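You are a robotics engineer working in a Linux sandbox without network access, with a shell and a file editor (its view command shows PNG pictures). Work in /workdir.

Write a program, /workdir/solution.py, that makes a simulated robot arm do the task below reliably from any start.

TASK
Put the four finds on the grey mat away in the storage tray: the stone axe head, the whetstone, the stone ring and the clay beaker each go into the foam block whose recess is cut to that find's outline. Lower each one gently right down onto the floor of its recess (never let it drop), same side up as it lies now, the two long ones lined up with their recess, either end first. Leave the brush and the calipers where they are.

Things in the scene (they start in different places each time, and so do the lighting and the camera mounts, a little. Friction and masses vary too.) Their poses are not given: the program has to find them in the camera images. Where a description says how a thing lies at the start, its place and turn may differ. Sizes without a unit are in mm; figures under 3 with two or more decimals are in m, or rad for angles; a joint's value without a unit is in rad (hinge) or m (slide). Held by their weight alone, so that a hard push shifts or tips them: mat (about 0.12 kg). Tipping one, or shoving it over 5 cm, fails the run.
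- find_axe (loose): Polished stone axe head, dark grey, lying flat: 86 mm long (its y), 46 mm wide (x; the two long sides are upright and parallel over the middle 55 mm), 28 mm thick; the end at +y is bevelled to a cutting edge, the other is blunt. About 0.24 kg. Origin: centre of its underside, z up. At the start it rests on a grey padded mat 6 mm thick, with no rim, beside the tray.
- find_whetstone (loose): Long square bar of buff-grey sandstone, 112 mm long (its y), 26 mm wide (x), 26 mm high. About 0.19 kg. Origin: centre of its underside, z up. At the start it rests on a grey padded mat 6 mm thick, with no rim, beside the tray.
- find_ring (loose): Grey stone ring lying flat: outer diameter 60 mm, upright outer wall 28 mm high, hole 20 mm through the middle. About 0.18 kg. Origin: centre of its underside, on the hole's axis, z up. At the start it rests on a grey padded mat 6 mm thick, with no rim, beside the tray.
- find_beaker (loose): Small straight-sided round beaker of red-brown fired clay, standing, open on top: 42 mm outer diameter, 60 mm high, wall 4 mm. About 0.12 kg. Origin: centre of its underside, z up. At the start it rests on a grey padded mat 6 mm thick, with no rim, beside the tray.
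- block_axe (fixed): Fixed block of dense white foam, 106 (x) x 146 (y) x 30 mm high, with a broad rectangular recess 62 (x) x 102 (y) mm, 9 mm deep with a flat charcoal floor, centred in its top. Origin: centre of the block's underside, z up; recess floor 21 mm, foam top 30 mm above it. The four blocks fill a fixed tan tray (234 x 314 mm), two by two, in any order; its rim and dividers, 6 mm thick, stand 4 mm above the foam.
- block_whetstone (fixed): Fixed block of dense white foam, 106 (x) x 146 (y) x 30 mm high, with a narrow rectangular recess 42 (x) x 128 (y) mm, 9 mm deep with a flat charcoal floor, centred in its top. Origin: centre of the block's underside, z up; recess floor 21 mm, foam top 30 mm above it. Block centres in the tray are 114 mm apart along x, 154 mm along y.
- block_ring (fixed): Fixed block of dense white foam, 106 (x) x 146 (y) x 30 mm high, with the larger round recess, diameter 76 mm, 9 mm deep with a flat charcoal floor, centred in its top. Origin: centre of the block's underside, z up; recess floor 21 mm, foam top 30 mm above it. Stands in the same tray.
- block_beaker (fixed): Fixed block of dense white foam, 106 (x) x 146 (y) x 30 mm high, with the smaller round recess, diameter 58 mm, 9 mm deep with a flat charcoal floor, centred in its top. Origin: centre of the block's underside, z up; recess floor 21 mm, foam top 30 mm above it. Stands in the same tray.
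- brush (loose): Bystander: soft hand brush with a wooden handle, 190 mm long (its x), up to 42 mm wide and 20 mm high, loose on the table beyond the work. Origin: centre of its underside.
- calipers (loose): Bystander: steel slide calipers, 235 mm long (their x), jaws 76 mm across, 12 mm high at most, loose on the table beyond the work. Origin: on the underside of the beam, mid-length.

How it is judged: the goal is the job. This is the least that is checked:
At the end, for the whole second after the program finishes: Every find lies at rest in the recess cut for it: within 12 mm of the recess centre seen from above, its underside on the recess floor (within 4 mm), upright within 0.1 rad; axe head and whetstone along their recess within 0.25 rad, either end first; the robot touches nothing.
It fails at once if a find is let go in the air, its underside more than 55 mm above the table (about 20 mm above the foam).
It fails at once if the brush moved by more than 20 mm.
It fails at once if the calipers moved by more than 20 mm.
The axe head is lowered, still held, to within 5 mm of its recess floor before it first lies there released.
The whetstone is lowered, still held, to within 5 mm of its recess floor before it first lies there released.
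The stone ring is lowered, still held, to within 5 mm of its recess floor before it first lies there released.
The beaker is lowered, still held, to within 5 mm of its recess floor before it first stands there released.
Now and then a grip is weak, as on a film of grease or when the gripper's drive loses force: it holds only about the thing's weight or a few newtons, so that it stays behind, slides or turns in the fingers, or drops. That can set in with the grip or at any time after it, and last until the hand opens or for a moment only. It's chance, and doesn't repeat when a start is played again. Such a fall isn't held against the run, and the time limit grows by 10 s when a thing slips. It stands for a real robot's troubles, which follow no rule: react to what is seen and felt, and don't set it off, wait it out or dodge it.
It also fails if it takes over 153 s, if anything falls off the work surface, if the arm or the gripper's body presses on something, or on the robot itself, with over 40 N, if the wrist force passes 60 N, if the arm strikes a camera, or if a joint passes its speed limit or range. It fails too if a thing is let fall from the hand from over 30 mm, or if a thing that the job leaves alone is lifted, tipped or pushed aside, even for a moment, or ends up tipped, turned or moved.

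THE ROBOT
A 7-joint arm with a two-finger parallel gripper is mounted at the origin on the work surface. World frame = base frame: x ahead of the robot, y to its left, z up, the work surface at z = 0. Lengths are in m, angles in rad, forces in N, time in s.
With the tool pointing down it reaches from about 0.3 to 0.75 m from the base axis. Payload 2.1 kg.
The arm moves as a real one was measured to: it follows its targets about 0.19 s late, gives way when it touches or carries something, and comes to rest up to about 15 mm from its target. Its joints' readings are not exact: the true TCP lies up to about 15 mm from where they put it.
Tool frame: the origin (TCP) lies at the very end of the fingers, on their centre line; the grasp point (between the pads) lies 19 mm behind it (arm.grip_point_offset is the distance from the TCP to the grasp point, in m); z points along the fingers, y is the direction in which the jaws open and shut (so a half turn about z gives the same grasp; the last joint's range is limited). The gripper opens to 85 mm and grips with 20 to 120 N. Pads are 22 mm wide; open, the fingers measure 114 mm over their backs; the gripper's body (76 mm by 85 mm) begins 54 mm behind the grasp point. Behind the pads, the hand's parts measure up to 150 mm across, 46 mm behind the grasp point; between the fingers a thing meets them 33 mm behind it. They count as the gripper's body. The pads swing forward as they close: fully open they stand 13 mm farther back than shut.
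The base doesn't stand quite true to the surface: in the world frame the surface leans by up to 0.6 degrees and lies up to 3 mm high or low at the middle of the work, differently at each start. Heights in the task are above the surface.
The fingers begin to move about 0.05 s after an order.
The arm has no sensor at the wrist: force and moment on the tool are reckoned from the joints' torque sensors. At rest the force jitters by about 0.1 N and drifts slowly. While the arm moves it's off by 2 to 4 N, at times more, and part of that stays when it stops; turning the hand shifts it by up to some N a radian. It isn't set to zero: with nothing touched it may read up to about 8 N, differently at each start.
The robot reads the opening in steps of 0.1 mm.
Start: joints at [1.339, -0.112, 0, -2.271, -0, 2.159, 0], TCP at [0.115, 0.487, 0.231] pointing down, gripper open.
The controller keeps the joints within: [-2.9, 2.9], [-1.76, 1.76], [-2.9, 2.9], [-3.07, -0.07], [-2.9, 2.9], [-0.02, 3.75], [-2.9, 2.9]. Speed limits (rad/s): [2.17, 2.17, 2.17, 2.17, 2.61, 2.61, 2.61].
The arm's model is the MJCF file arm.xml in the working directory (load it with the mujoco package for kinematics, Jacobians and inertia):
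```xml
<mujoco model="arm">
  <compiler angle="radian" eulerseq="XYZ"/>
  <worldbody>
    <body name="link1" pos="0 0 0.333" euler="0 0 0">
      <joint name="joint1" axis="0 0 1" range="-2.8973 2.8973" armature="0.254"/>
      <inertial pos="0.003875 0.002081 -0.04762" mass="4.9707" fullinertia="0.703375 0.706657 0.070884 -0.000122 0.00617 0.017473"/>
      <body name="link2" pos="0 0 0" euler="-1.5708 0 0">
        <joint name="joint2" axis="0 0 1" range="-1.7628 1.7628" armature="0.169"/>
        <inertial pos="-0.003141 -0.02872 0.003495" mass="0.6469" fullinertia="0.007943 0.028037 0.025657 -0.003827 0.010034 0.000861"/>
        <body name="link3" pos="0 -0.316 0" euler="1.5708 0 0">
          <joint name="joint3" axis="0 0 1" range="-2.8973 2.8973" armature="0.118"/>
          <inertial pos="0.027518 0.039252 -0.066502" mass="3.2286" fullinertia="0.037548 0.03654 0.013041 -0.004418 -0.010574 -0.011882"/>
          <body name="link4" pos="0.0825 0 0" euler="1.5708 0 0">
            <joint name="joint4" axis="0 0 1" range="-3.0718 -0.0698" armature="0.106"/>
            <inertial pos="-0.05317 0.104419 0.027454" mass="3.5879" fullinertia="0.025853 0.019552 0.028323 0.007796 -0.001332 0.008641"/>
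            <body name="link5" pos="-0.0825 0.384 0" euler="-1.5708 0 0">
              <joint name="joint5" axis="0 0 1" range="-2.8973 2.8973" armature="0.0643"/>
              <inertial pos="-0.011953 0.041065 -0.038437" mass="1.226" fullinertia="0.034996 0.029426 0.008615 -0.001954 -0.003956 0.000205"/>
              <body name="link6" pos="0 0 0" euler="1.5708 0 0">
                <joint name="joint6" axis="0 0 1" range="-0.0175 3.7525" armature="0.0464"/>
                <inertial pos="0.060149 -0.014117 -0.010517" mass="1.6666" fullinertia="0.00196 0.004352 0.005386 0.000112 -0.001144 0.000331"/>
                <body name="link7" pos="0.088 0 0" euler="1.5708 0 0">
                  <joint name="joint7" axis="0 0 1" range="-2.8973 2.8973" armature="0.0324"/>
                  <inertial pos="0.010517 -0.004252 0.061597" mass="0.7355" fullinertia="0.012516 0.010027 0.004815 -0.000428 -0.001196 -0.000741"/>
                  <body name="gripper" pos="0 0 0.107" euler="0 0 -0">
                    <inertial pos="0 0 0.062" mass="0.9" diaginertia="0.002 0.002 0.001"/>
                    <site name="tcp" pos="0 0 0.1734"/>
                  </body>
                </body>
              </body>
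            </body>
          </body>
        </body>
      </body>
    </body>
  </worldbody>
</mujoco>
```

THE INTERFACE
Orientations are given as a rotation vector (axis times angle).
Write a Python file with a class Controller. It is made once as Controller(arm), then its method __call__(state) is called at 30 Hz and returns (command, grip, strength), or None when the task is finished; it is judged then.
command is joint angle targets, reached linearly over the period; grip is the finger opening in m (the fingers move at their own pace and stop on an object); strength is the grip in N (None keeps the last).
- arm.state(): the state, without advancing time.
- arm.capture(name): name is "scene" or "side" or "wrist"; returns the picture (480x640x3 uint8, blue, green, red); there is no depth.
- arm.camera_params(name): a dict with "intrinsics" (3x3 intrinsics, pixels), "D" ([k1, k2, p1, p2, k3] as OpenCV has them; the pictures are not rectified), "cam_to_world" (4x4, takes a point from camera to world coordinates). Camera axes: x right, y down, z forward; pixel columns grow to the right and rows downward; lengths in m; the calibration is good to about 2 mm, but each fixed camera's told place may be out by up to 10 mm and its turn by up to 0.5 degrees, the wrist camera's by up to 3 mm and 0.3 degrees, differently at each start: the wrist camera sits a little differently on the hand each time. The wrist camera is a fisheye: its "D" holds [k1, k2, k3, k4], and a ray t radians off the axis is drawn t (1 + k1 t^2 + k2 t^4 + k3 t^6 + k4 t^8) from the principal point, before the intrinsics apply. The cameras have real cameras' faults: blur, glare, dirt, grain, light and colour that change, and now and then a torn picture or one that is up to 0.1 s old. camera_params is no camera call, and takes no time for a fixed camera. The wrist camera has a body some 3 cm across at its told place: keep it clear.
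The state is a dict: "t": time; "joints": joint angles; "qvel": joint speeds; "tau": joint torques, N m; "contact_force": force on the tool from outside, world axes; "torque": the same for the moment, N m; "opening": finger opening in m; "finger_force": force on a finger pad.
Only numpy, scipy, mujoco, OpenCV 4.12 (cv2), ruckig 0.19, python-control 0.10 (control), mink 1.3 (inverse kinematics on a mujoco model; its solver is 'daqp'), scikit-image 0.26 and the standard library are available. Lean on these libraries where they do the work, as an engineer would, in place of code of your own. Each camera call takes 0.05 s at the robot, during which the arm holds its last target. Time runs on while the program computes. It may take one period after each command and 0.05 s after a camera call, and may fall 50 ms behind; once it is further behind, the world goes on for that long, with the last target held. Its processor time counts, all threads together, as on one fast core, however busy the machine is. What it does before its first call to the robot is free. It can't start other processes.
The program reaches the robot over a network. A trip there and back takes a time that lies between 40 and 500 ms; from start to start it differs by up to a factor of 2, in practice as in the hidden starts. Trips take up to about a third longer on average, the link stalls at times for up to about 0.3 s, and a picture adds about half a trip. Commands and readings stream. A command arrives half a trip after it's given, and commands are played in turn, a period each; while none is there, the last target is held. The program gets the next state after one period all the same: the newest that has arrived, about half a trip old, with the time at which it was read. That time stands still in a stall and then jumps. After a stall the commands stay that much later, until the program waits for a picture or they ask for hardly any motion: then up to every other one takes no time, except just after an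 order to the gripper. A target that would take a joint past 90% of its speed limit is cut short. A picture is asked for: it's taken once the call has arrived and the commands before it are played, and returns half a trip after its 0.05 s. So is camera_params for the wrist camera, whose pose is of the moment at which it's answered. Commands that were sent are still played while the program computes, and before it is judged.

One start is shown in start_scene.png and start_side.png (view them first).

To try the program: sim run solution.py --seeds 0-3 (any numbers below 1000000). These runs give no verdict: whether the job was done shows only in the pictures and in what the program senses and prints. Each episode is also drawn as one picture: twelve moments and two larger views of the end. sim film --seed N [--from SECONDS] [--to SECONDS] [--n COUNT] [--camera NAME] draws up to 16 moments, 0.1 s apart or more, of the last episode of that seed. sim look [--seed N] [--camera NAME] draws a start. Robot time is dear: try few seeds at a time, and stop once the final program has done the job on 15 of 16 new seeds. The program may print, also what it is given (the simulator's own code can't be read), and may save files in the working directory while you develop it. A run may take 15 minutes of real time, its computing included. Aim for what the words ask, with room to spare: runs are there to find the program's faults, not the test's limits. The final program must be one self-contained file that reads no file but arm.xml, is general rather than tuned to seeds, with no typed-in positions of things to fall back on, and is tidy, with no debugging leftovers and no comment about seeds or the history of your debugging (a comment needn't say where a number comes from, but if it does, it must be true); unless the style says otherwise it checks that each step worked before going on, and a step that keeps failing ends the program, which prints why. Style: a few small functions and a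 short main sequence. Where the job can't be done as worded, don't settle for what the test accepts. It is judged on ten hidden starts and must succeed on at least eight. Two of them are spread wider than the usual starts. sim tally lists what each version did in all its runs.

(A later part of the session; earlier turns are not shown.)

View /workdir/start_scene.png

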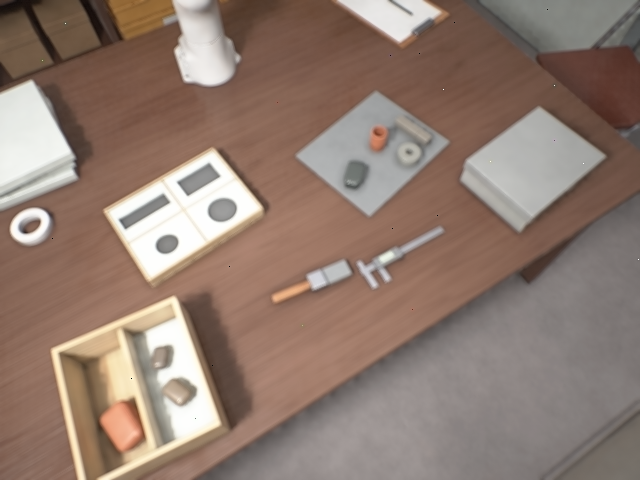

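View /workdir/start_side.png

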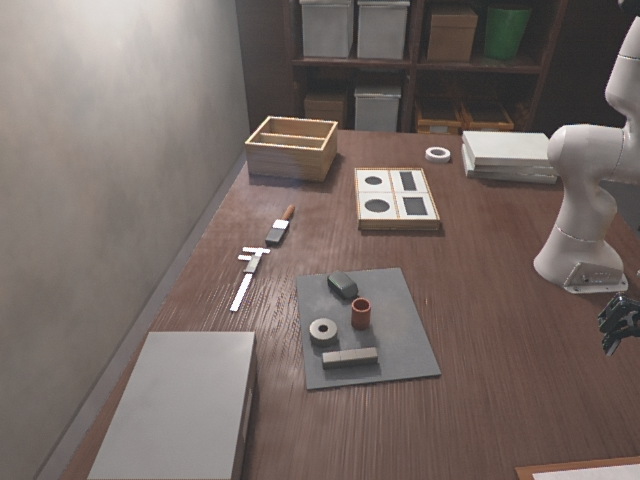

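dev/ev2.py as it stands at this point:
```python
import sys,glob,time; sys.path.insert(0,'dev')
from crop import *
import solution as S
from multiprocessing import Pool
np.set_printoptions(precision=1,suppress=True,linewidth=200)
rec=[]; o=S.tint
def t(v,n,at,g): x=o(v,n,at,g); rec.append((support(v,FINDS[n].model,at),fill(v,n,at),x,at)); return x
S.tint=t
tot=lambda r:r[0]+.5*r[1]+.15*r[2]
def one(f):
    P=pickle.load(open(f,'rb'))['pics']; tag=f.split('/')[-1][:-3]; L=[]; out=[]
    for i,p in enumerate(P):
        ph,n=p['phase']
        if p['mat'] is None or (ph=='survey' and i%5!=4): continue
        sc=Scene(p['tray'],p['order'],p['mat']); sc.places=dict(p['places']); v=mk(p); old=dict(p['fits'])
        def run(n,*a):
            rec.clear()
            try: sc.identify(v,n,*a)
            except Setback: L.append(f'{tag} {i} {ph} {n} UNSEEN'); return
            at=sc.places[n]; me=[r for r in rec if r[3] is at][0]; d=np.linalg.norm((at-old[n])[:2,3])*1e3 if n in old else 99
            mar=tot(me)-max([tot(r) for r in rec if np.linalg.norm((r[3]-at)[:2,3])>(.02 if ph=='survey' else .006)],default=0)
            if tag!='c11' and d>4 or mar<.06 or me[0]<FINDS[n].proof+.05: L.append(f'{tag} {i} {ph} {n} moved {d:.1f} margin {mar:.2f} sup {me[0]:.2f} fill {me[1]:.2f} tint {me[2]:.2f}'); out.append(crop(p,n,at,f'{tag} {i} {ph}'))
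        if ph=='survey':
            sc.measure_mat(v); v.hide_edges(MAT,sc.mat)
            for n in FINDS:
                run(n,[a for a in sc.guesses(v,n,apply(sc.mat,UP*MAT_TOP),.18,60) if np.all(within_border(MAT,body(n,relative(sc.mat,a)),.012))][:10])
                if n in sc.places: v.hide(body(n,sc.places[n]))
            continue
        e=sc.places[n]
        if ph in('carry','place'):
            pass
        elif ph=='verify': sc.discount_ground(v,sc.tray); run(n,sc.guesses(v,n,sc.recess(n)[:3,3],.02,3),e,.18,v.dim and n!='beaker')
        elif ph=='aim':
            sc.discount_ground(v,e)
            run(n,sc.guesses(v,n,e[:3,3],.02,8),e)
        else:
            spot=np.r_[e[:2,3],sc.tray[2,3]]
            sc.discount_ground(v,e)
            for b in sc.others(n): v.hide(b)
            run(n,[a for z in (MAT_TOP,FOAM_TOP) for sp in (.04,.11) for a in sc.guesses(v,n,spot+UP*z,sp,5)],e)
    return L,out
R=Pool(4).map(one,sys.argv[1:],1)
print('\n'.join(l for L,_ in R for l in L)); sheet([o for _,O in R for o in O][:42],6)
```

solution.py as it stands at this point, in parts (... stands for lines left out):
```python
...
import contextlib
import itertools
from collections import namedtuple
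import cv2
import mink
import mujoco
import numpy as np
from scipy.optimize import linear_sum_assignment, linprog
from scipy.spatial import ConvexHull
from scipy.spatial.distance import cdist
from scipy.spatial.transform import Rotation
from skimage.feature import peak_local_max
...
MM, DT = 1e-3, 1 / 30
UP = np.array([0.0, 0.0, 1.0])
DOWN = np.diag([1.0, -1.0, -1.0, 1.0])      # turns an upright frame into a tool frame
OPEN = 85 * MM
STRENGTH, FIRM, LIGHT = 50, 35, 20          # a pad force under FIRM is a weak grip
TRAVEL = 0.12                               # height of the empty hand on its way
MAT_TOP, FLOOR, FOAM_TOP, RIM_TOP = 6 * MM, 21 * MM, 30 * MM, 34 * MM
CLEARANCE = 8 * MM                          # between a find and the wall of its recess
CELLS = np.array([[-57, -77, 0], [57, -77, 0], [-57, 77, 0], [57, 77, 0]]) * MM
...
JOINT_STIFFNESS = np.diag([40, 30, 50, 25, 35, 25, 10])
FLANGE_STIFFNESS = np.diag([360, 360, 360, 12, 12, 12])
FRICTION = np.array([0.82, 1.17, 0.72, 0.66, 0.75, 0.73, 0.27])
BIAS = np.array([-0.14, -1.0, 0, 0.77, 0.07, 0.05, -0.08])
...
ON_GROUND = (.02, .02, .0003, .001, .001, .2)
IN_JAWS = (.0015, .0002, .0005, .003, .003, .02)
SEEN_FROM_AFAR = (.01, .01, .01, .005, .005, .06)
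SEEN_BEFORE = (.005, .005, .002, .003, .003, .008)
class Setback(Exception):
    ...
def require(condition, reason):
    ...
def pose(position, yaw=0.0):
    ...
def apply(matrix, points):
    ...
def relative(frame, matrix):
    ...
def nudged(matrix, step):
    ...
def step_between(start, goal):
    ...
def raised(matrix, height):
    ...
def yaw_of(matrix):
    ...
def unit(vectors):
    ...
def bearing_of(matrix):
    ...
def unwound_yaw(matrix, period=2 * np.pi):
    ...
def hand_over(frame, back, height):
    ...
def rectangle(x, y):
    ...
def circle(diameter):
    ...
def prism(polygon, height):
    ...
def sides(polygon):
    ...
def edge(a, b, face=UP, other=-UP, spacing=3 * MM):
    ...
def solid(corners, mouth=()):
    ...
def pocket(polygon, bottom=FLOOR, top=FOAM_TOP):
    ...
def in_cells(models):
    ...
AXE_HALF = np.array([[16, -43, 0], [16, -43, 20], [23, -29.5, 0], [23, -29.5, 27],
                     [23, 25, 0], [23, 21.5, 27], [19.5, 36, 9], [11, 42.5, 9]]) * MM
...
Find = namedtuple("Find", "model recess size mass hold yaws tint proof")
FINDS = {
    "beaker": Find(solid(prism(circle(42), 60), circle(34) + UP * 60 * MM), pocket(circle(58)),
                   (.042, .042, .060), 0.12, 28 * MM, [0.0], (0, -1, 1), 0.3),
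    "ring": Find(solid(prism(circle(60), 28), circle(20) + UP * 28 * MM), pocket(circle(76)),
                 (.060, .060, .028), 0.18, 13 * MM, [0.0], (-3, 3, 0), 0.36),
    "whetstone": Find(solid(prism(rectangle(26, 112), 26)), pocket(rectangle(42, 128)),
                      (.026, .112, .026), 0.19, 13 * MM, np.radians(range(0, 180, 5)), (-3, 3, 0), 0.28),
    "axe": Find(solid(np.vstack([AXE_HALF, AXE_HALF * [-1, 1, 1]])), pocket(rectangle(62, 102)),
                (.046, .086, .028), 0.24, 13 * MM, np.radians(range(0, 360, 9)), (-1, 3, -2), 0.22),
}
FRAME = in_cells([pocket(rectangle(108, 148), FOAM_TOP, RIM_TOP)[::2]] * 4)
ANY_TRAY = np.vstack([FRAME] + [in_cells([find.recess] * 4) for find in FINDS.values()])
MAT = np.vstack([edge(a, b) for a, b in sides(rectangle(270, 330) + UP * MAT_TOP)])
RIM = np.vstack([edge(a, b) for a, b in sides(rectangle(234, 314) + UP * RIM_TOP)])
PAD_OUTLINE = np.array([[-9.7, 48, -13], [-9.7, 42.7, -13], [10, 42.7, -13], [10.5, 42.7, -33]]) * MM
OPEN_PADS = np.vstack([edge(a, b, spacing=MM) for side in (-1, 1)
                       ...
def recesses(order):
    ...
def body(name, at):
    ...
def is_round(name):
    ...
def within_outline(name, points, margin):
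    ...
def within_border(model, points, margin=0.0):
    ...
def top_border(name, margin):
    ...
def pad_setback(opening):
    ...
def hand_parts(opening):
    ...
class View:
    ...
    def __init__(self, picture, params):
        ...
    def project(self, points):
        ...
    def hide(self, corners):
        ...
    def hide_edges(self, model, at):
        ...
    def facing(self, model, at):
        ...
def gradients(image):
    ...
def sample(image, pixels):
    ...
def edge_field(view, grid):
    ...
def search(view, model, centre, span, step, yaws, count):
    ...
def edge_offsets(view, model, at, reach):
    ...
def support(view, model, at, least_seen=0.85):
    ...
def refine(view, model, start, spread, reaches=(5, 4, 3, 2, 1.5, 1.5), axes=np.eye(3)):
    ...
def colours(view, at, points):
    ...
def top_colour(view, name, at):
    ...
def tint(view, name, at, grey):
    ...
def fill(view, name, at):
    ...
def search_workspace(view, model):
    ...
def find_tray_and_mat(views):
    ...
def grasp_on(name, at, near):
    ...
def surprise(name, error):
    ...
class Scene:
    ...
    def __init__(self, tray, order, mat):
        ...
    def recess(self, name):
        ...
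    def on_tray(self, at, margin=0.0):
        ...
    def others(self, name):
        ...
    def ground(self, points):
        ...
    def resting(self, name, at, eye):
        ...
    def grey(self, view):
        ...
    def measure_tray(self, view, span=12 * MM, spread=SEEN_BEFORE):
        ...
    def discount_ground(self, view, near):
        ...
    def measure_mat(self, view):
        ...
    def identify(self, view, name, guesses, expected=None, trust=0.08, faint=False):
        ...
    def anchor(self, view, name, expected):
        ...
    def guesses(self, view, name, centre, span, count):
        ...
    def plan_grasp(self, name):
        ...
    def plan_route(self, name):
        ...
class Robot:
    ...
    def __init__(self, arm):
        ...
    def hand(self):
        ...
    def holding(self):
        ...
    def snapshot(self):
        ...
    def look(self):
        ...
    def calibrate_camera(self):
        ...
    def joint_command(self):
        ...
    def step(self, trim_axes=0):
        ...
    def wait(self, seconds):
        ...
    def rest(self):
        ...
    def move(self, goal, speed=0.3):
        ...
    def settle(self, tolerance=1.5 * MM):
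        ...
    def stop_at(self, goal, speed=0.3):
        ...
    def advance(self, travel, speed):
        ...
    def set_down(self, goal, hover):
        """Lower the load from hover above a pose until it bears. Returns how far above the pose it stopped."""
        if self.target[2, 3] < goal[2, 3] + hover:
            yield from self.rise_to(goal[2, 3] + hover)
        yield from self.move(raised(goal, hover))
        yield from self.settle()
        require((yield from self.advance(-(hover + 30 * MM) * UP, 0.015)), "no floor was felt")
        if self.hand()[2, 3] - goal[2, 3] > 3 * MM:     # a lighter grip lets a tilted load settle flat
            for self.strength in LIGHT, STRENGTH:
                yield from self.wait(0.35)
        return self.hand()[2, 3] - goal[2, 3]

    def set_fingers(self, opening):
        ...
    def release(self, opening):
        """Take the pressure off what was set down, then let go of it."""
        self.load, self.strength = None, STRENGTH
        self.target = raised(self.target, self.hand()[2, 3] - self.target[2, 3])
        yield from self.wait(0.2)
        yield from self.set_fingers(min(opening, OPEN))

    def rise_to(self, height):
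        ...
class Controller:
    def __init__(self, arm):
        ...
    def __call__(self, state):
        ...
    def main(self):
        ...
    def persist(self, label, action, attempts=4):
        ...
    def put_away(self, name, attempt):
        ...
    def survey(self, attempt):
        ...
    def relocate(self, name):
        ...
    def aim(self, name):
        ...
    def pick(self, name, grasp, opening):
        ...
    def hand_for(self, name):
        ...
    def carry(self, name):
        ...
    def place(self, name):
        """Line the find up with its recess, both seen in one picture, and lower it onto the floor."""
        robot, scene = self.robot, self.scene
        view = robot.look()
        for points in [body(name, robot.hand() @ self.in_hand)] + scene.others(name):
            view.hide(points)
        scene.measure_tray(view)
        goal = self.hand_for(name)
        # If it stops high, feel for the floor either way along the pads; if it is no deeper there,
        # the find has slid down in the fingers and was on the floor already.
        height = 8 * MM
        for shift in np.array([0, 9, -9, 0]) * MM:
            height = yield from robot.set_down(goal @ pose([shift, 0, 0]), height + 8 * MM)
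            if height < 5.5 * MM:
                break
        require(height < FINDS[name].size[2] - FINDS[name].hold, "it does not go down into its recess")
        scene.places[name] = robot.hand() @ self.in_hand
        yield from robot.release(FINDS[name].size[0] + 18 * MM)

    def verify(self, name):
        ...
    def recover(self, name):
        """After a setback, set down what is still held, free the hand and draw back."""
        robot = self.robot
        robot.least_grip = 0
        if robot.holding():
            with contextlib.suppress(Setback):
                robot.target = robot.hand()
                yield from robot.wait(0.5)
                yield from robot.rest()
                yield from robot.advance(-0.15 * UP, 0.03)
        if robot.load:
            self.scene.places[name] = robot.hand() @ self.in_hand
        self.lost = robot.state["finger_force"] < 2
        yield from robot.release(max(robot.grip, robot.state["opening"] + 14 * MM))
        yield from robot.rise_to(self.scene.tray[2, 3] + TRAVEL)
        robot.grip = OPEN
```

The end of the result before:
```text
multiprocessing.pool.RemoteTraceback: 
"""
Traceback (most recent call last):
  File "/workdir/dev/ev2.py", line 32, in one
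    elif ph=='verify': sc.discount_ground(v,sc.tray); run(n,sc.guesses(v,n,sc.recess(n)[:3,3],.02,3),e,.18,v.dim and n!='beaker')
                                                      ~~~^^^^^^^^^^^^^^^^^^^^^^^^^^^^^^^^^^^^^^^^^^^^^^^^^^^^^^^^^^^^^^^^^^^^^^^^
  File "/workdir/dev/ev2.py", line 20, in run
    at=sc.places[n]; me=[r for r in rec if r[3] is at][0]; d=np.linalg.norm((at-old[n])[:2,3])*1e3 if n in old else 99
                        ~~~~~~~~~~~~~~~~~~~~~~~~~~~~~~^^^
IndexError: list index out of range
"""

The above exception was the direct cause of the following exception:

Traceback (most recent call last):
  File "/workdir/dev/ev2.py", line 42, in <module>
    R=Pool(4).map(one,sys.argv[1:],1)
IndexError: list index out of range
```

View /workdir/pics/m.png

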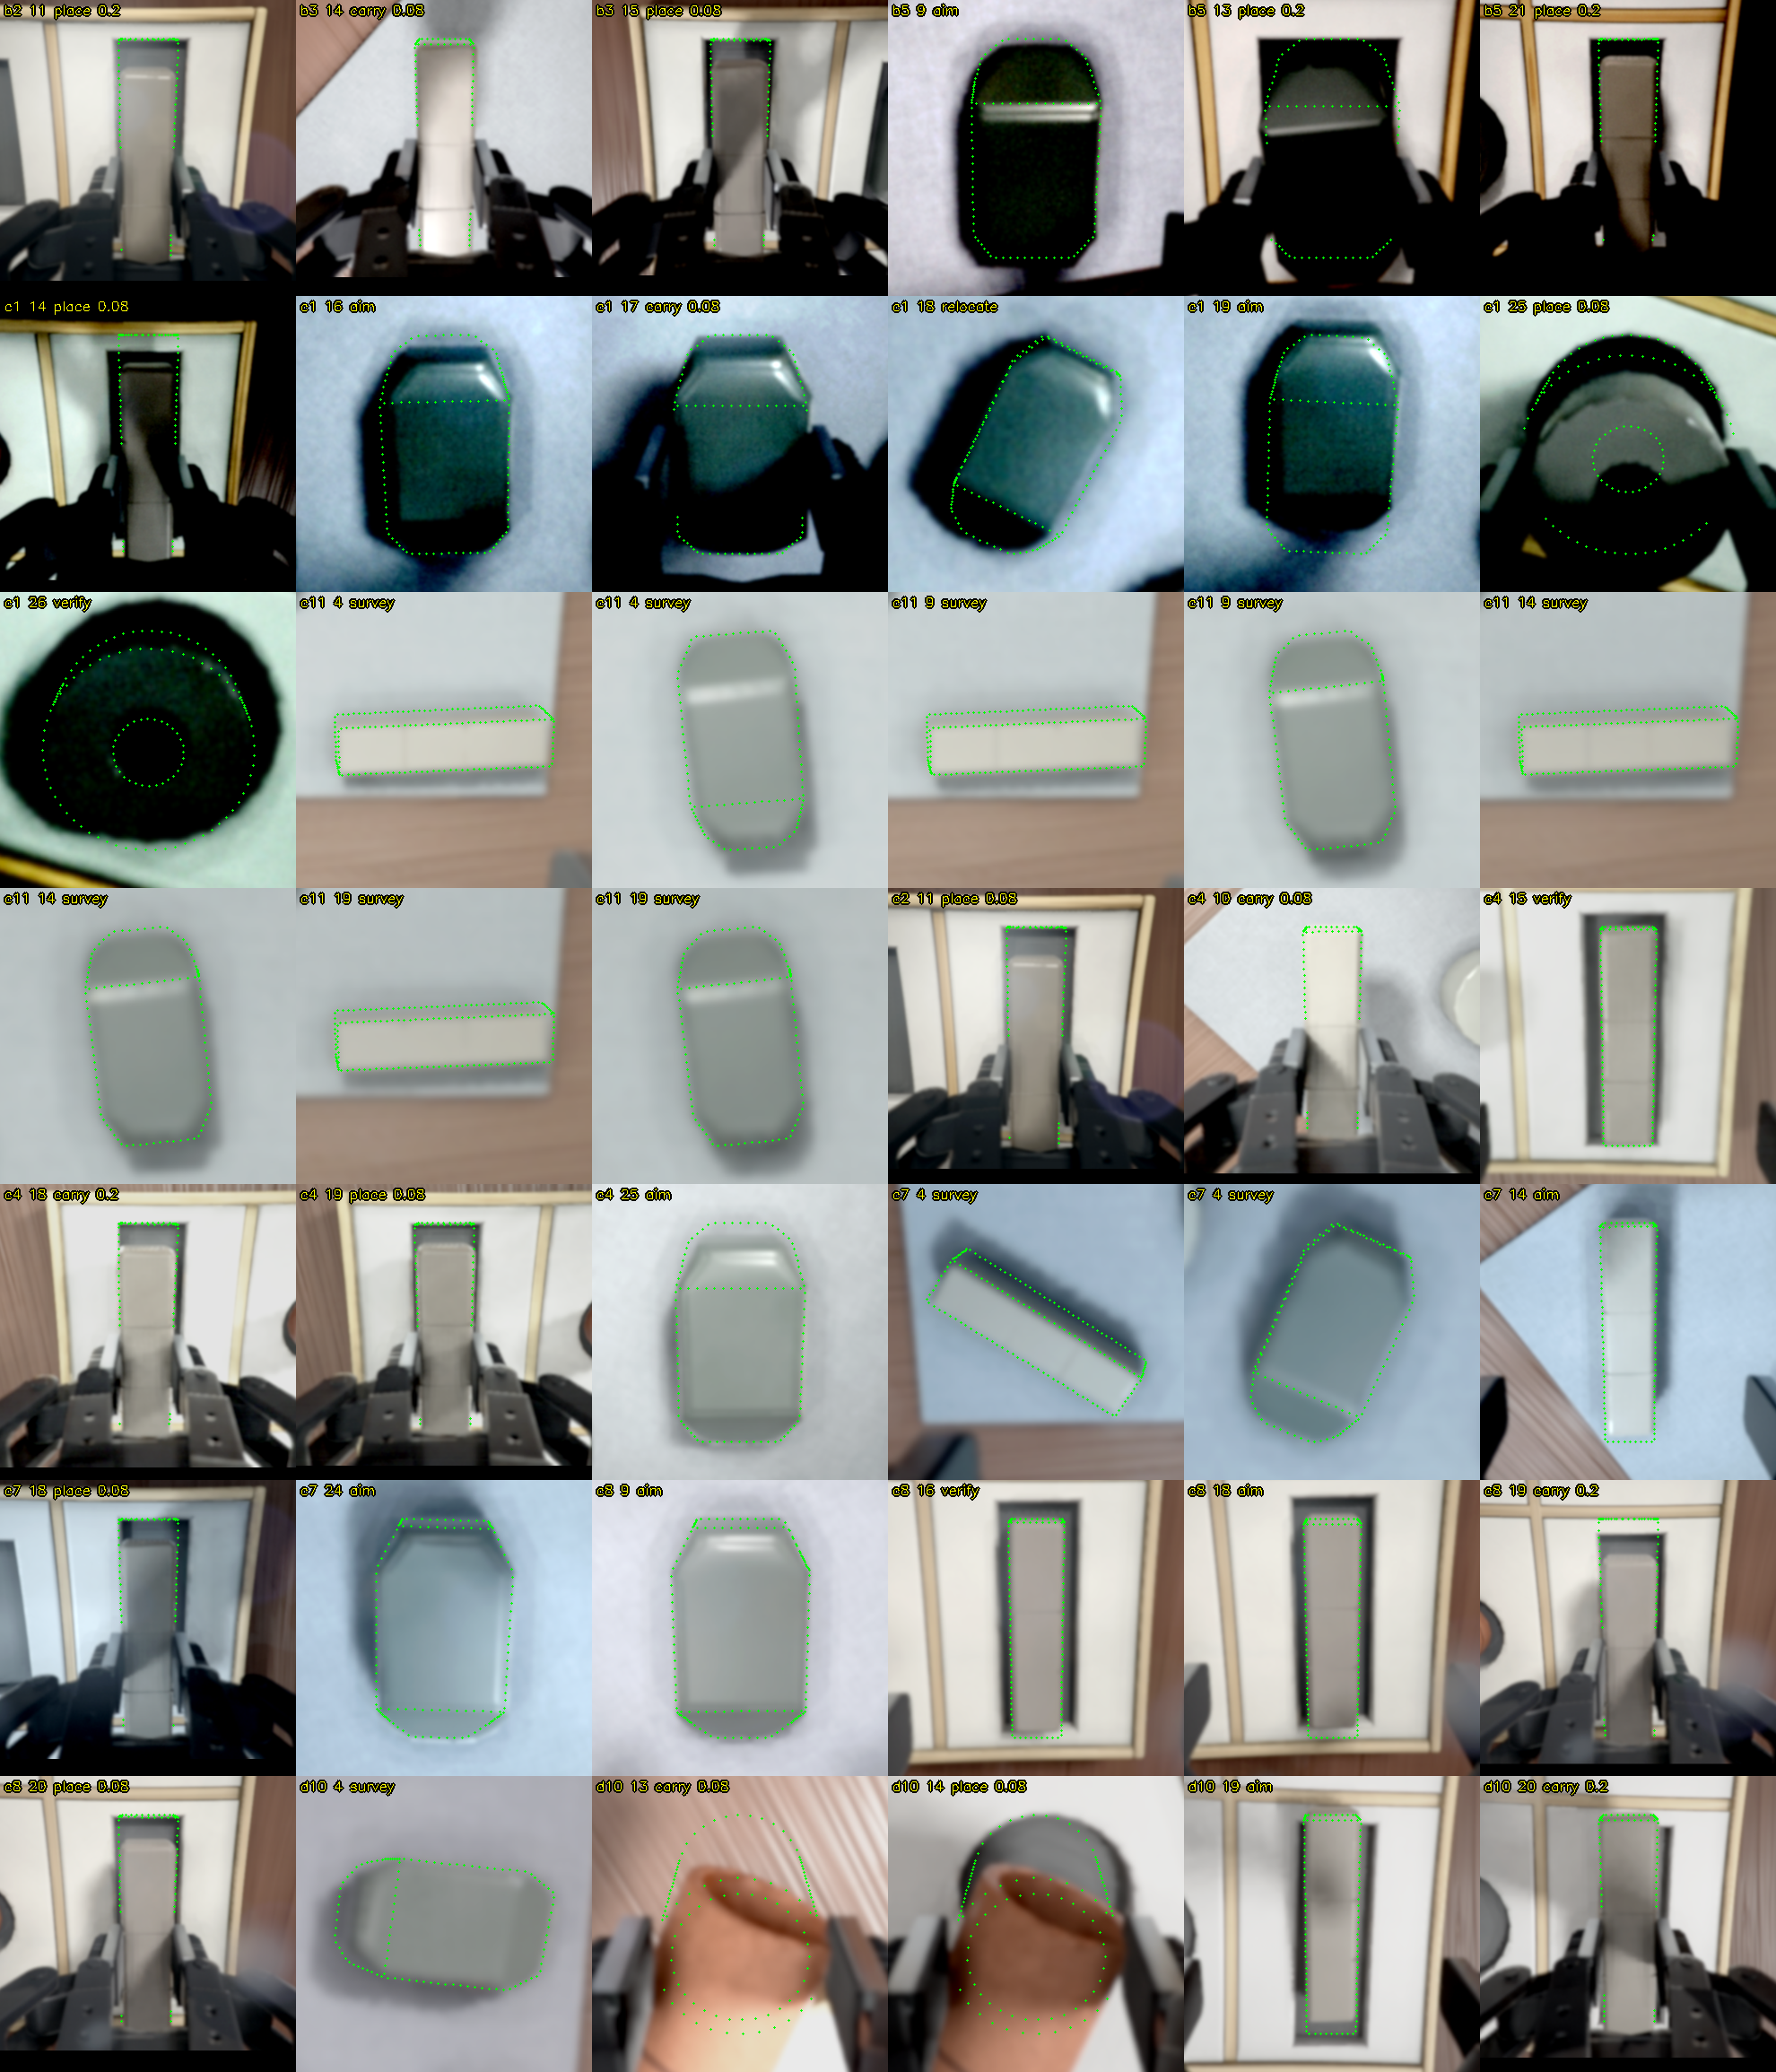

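```bash
cd /workdir; python - <<'E'
s=open('solution.py').read()
def rep(a,b):
    global s
    assert a in s,a; s=s.replace(a,b)
def cut(a,b,new):
    global s
    i=s.index(a); j=s.index(b,i) if b else len(s); s=s[:i]+new+s[j:]
cut("        if self.hand()[2, 3] - goal[2, 3] > 3","        return self.hand()[2, 3]","")
rep('''        scene.places[name] = robot.hand() @ self.in_hand
        yield from robot.release(FINDS''','''        if height > 3 * MM:     # a light grip lets a find that has turned in the fingers settle flat
            robot.strength = LIGHT
            yield from robot.wait(0.6)
        scene.places[name] = robot.hand() @ self.in_hand
        yield from robot.release(FINDS''')
rep("        self.load, self.strength = None, STRENGTH\n        self.target = raised","        self.load = None\n        self.target = raised")
rep("        yield from self.set_fingers(min(opening, OPEN))\n","        yield from self.set_fingers(min(opening, OPEN))\n        self.strength = STRENGTH\n")
open('solution.py','w').write(s)
s=open('dev/ev2.py').read(); rep("me=[r for r in rec if r[3] is at][0]","me=([r for r in rec if r[3] is at]+[(0,0,0)])[0]"); open('dev/ev2.py','w').write(s)
E
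OMP_NUM_THREADS=1 python dev/ev2.py data/old/[b-e]*.pk
```

```text
b5 9 aim axe moved 12.2 margin 0.63 sup 0.32 fill 0.32 tint 0.99
b5 10 relocate axe moved 1.0 margin 0.03 sup 0.41 fill 0.29 tint 1.00
b5 14 verify axe moved 3.2 margin 0.00 sup 0.00 fill 0.00 tint 0.00
c1 16 aim axe moved 6.5 margin 0.00 sup 0.29 fill 0.26 tint 1.00
c1 18 relocate axe moved 0.0 margin 0.05 sup 0.38 fill 0.23 tint 1.00
c1 19 aim axe moved 1.0 margin 0.05 sup 0.35 fill 0.12 tint 1.00
c1 26 verify ring moved 1.6 margin 0.49 sup 0.21 fill 0.30 tint 0.88
c4 15 verify whetstone moved 13.8 margin 0.20 sup 0.66 fill 0.85 tint 0.84
c7 4 survey whetstone moved 99.0 margin 0.86 sup 0.51 fill 0.40 tint 0.98
c7 4 survey axe moved 99.0 margin 0.12 sup 0.43 fill 0.41 tint 0.81
c8 16 verify whetstone moved 12.6 margin 0.28 sup 0.60 fill 0.73 tint 0.26
c8 18 aim whetstone moved 5.9 margin 0.27 sup 0.57 fill 0.68 tint 0.43
d10 7 relocate beaker UNSEEN
d10 8 aim beaker UNSEEN
d10 9 relocate beaker UNSEEN
d10 10 aim beaker UNSEEN
d10 11 relocate beaker UNSEEN
d10 12 aim beaker UNSEEN
d10 15 verify beaker UNSEEN
d10 19 aim whetstone moved 0.3 margin 0.01 sup 0.59 fill 0.48 tint 0.24
d12 11 relocate ring UNSEEN
d12 12 relocate ring UNSEEN
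d12 13 relocate ring UNSEEN
d9 16 aim axe moved 0.0 margin 0.01 sup 0.39 fill 0.32 tint 0.43
d9 23 verify axe moved 0.3 margin -0.01 sup 0.40 fill 0.48 tint 0.81
e11 4 survey axe moved 15.3 margin 0.80 sup 0.44 fill 0.57 tint 0.54
e11 11 aim whetstone moved 10.8 margin 0.26 sup 0.42 fill 0.68 tint 0.80
e11 16 relocate whetstone moved 33.3 margin 0.43 sup 0.43 fill 0.67 tint 0.59
e11 17 aim whetstone moved 5.8 margin -0.02 sup 0.36 fill 0.48 tint 0.52
e11 18 relocate whetstone moved 184.5 margin 0.23 sup 0.39 fill 0.68 tint 0.25
e11 19 aim whetstone moved 0.0 margin 0.63 sup 0.33 fill 0.30 tint 0.99
e12 18 relocate axe UNSEEN
e12 20 aim axe moved 0.0 margin 0.47 sup 0.27 fill 0.10 tint 1.00
e12 23 verify axe moved 23.4 margin 0.34 sup 0.24 fill 0.32 tint -0.40
e12 24 relocate axe moved 0.1 margin 0.02 sup 0.27 fill 0.43 tint 1.00
e12 25 aim axe moved 0.0 margin 0.58 sup 0.26 fill 0.35 tint 0.99
e17 12 verify whetstone moved 0.3 margin 0.04 sup 0.36 fill 0.31 tint -0.14
```

View /workdir/pics/m.png

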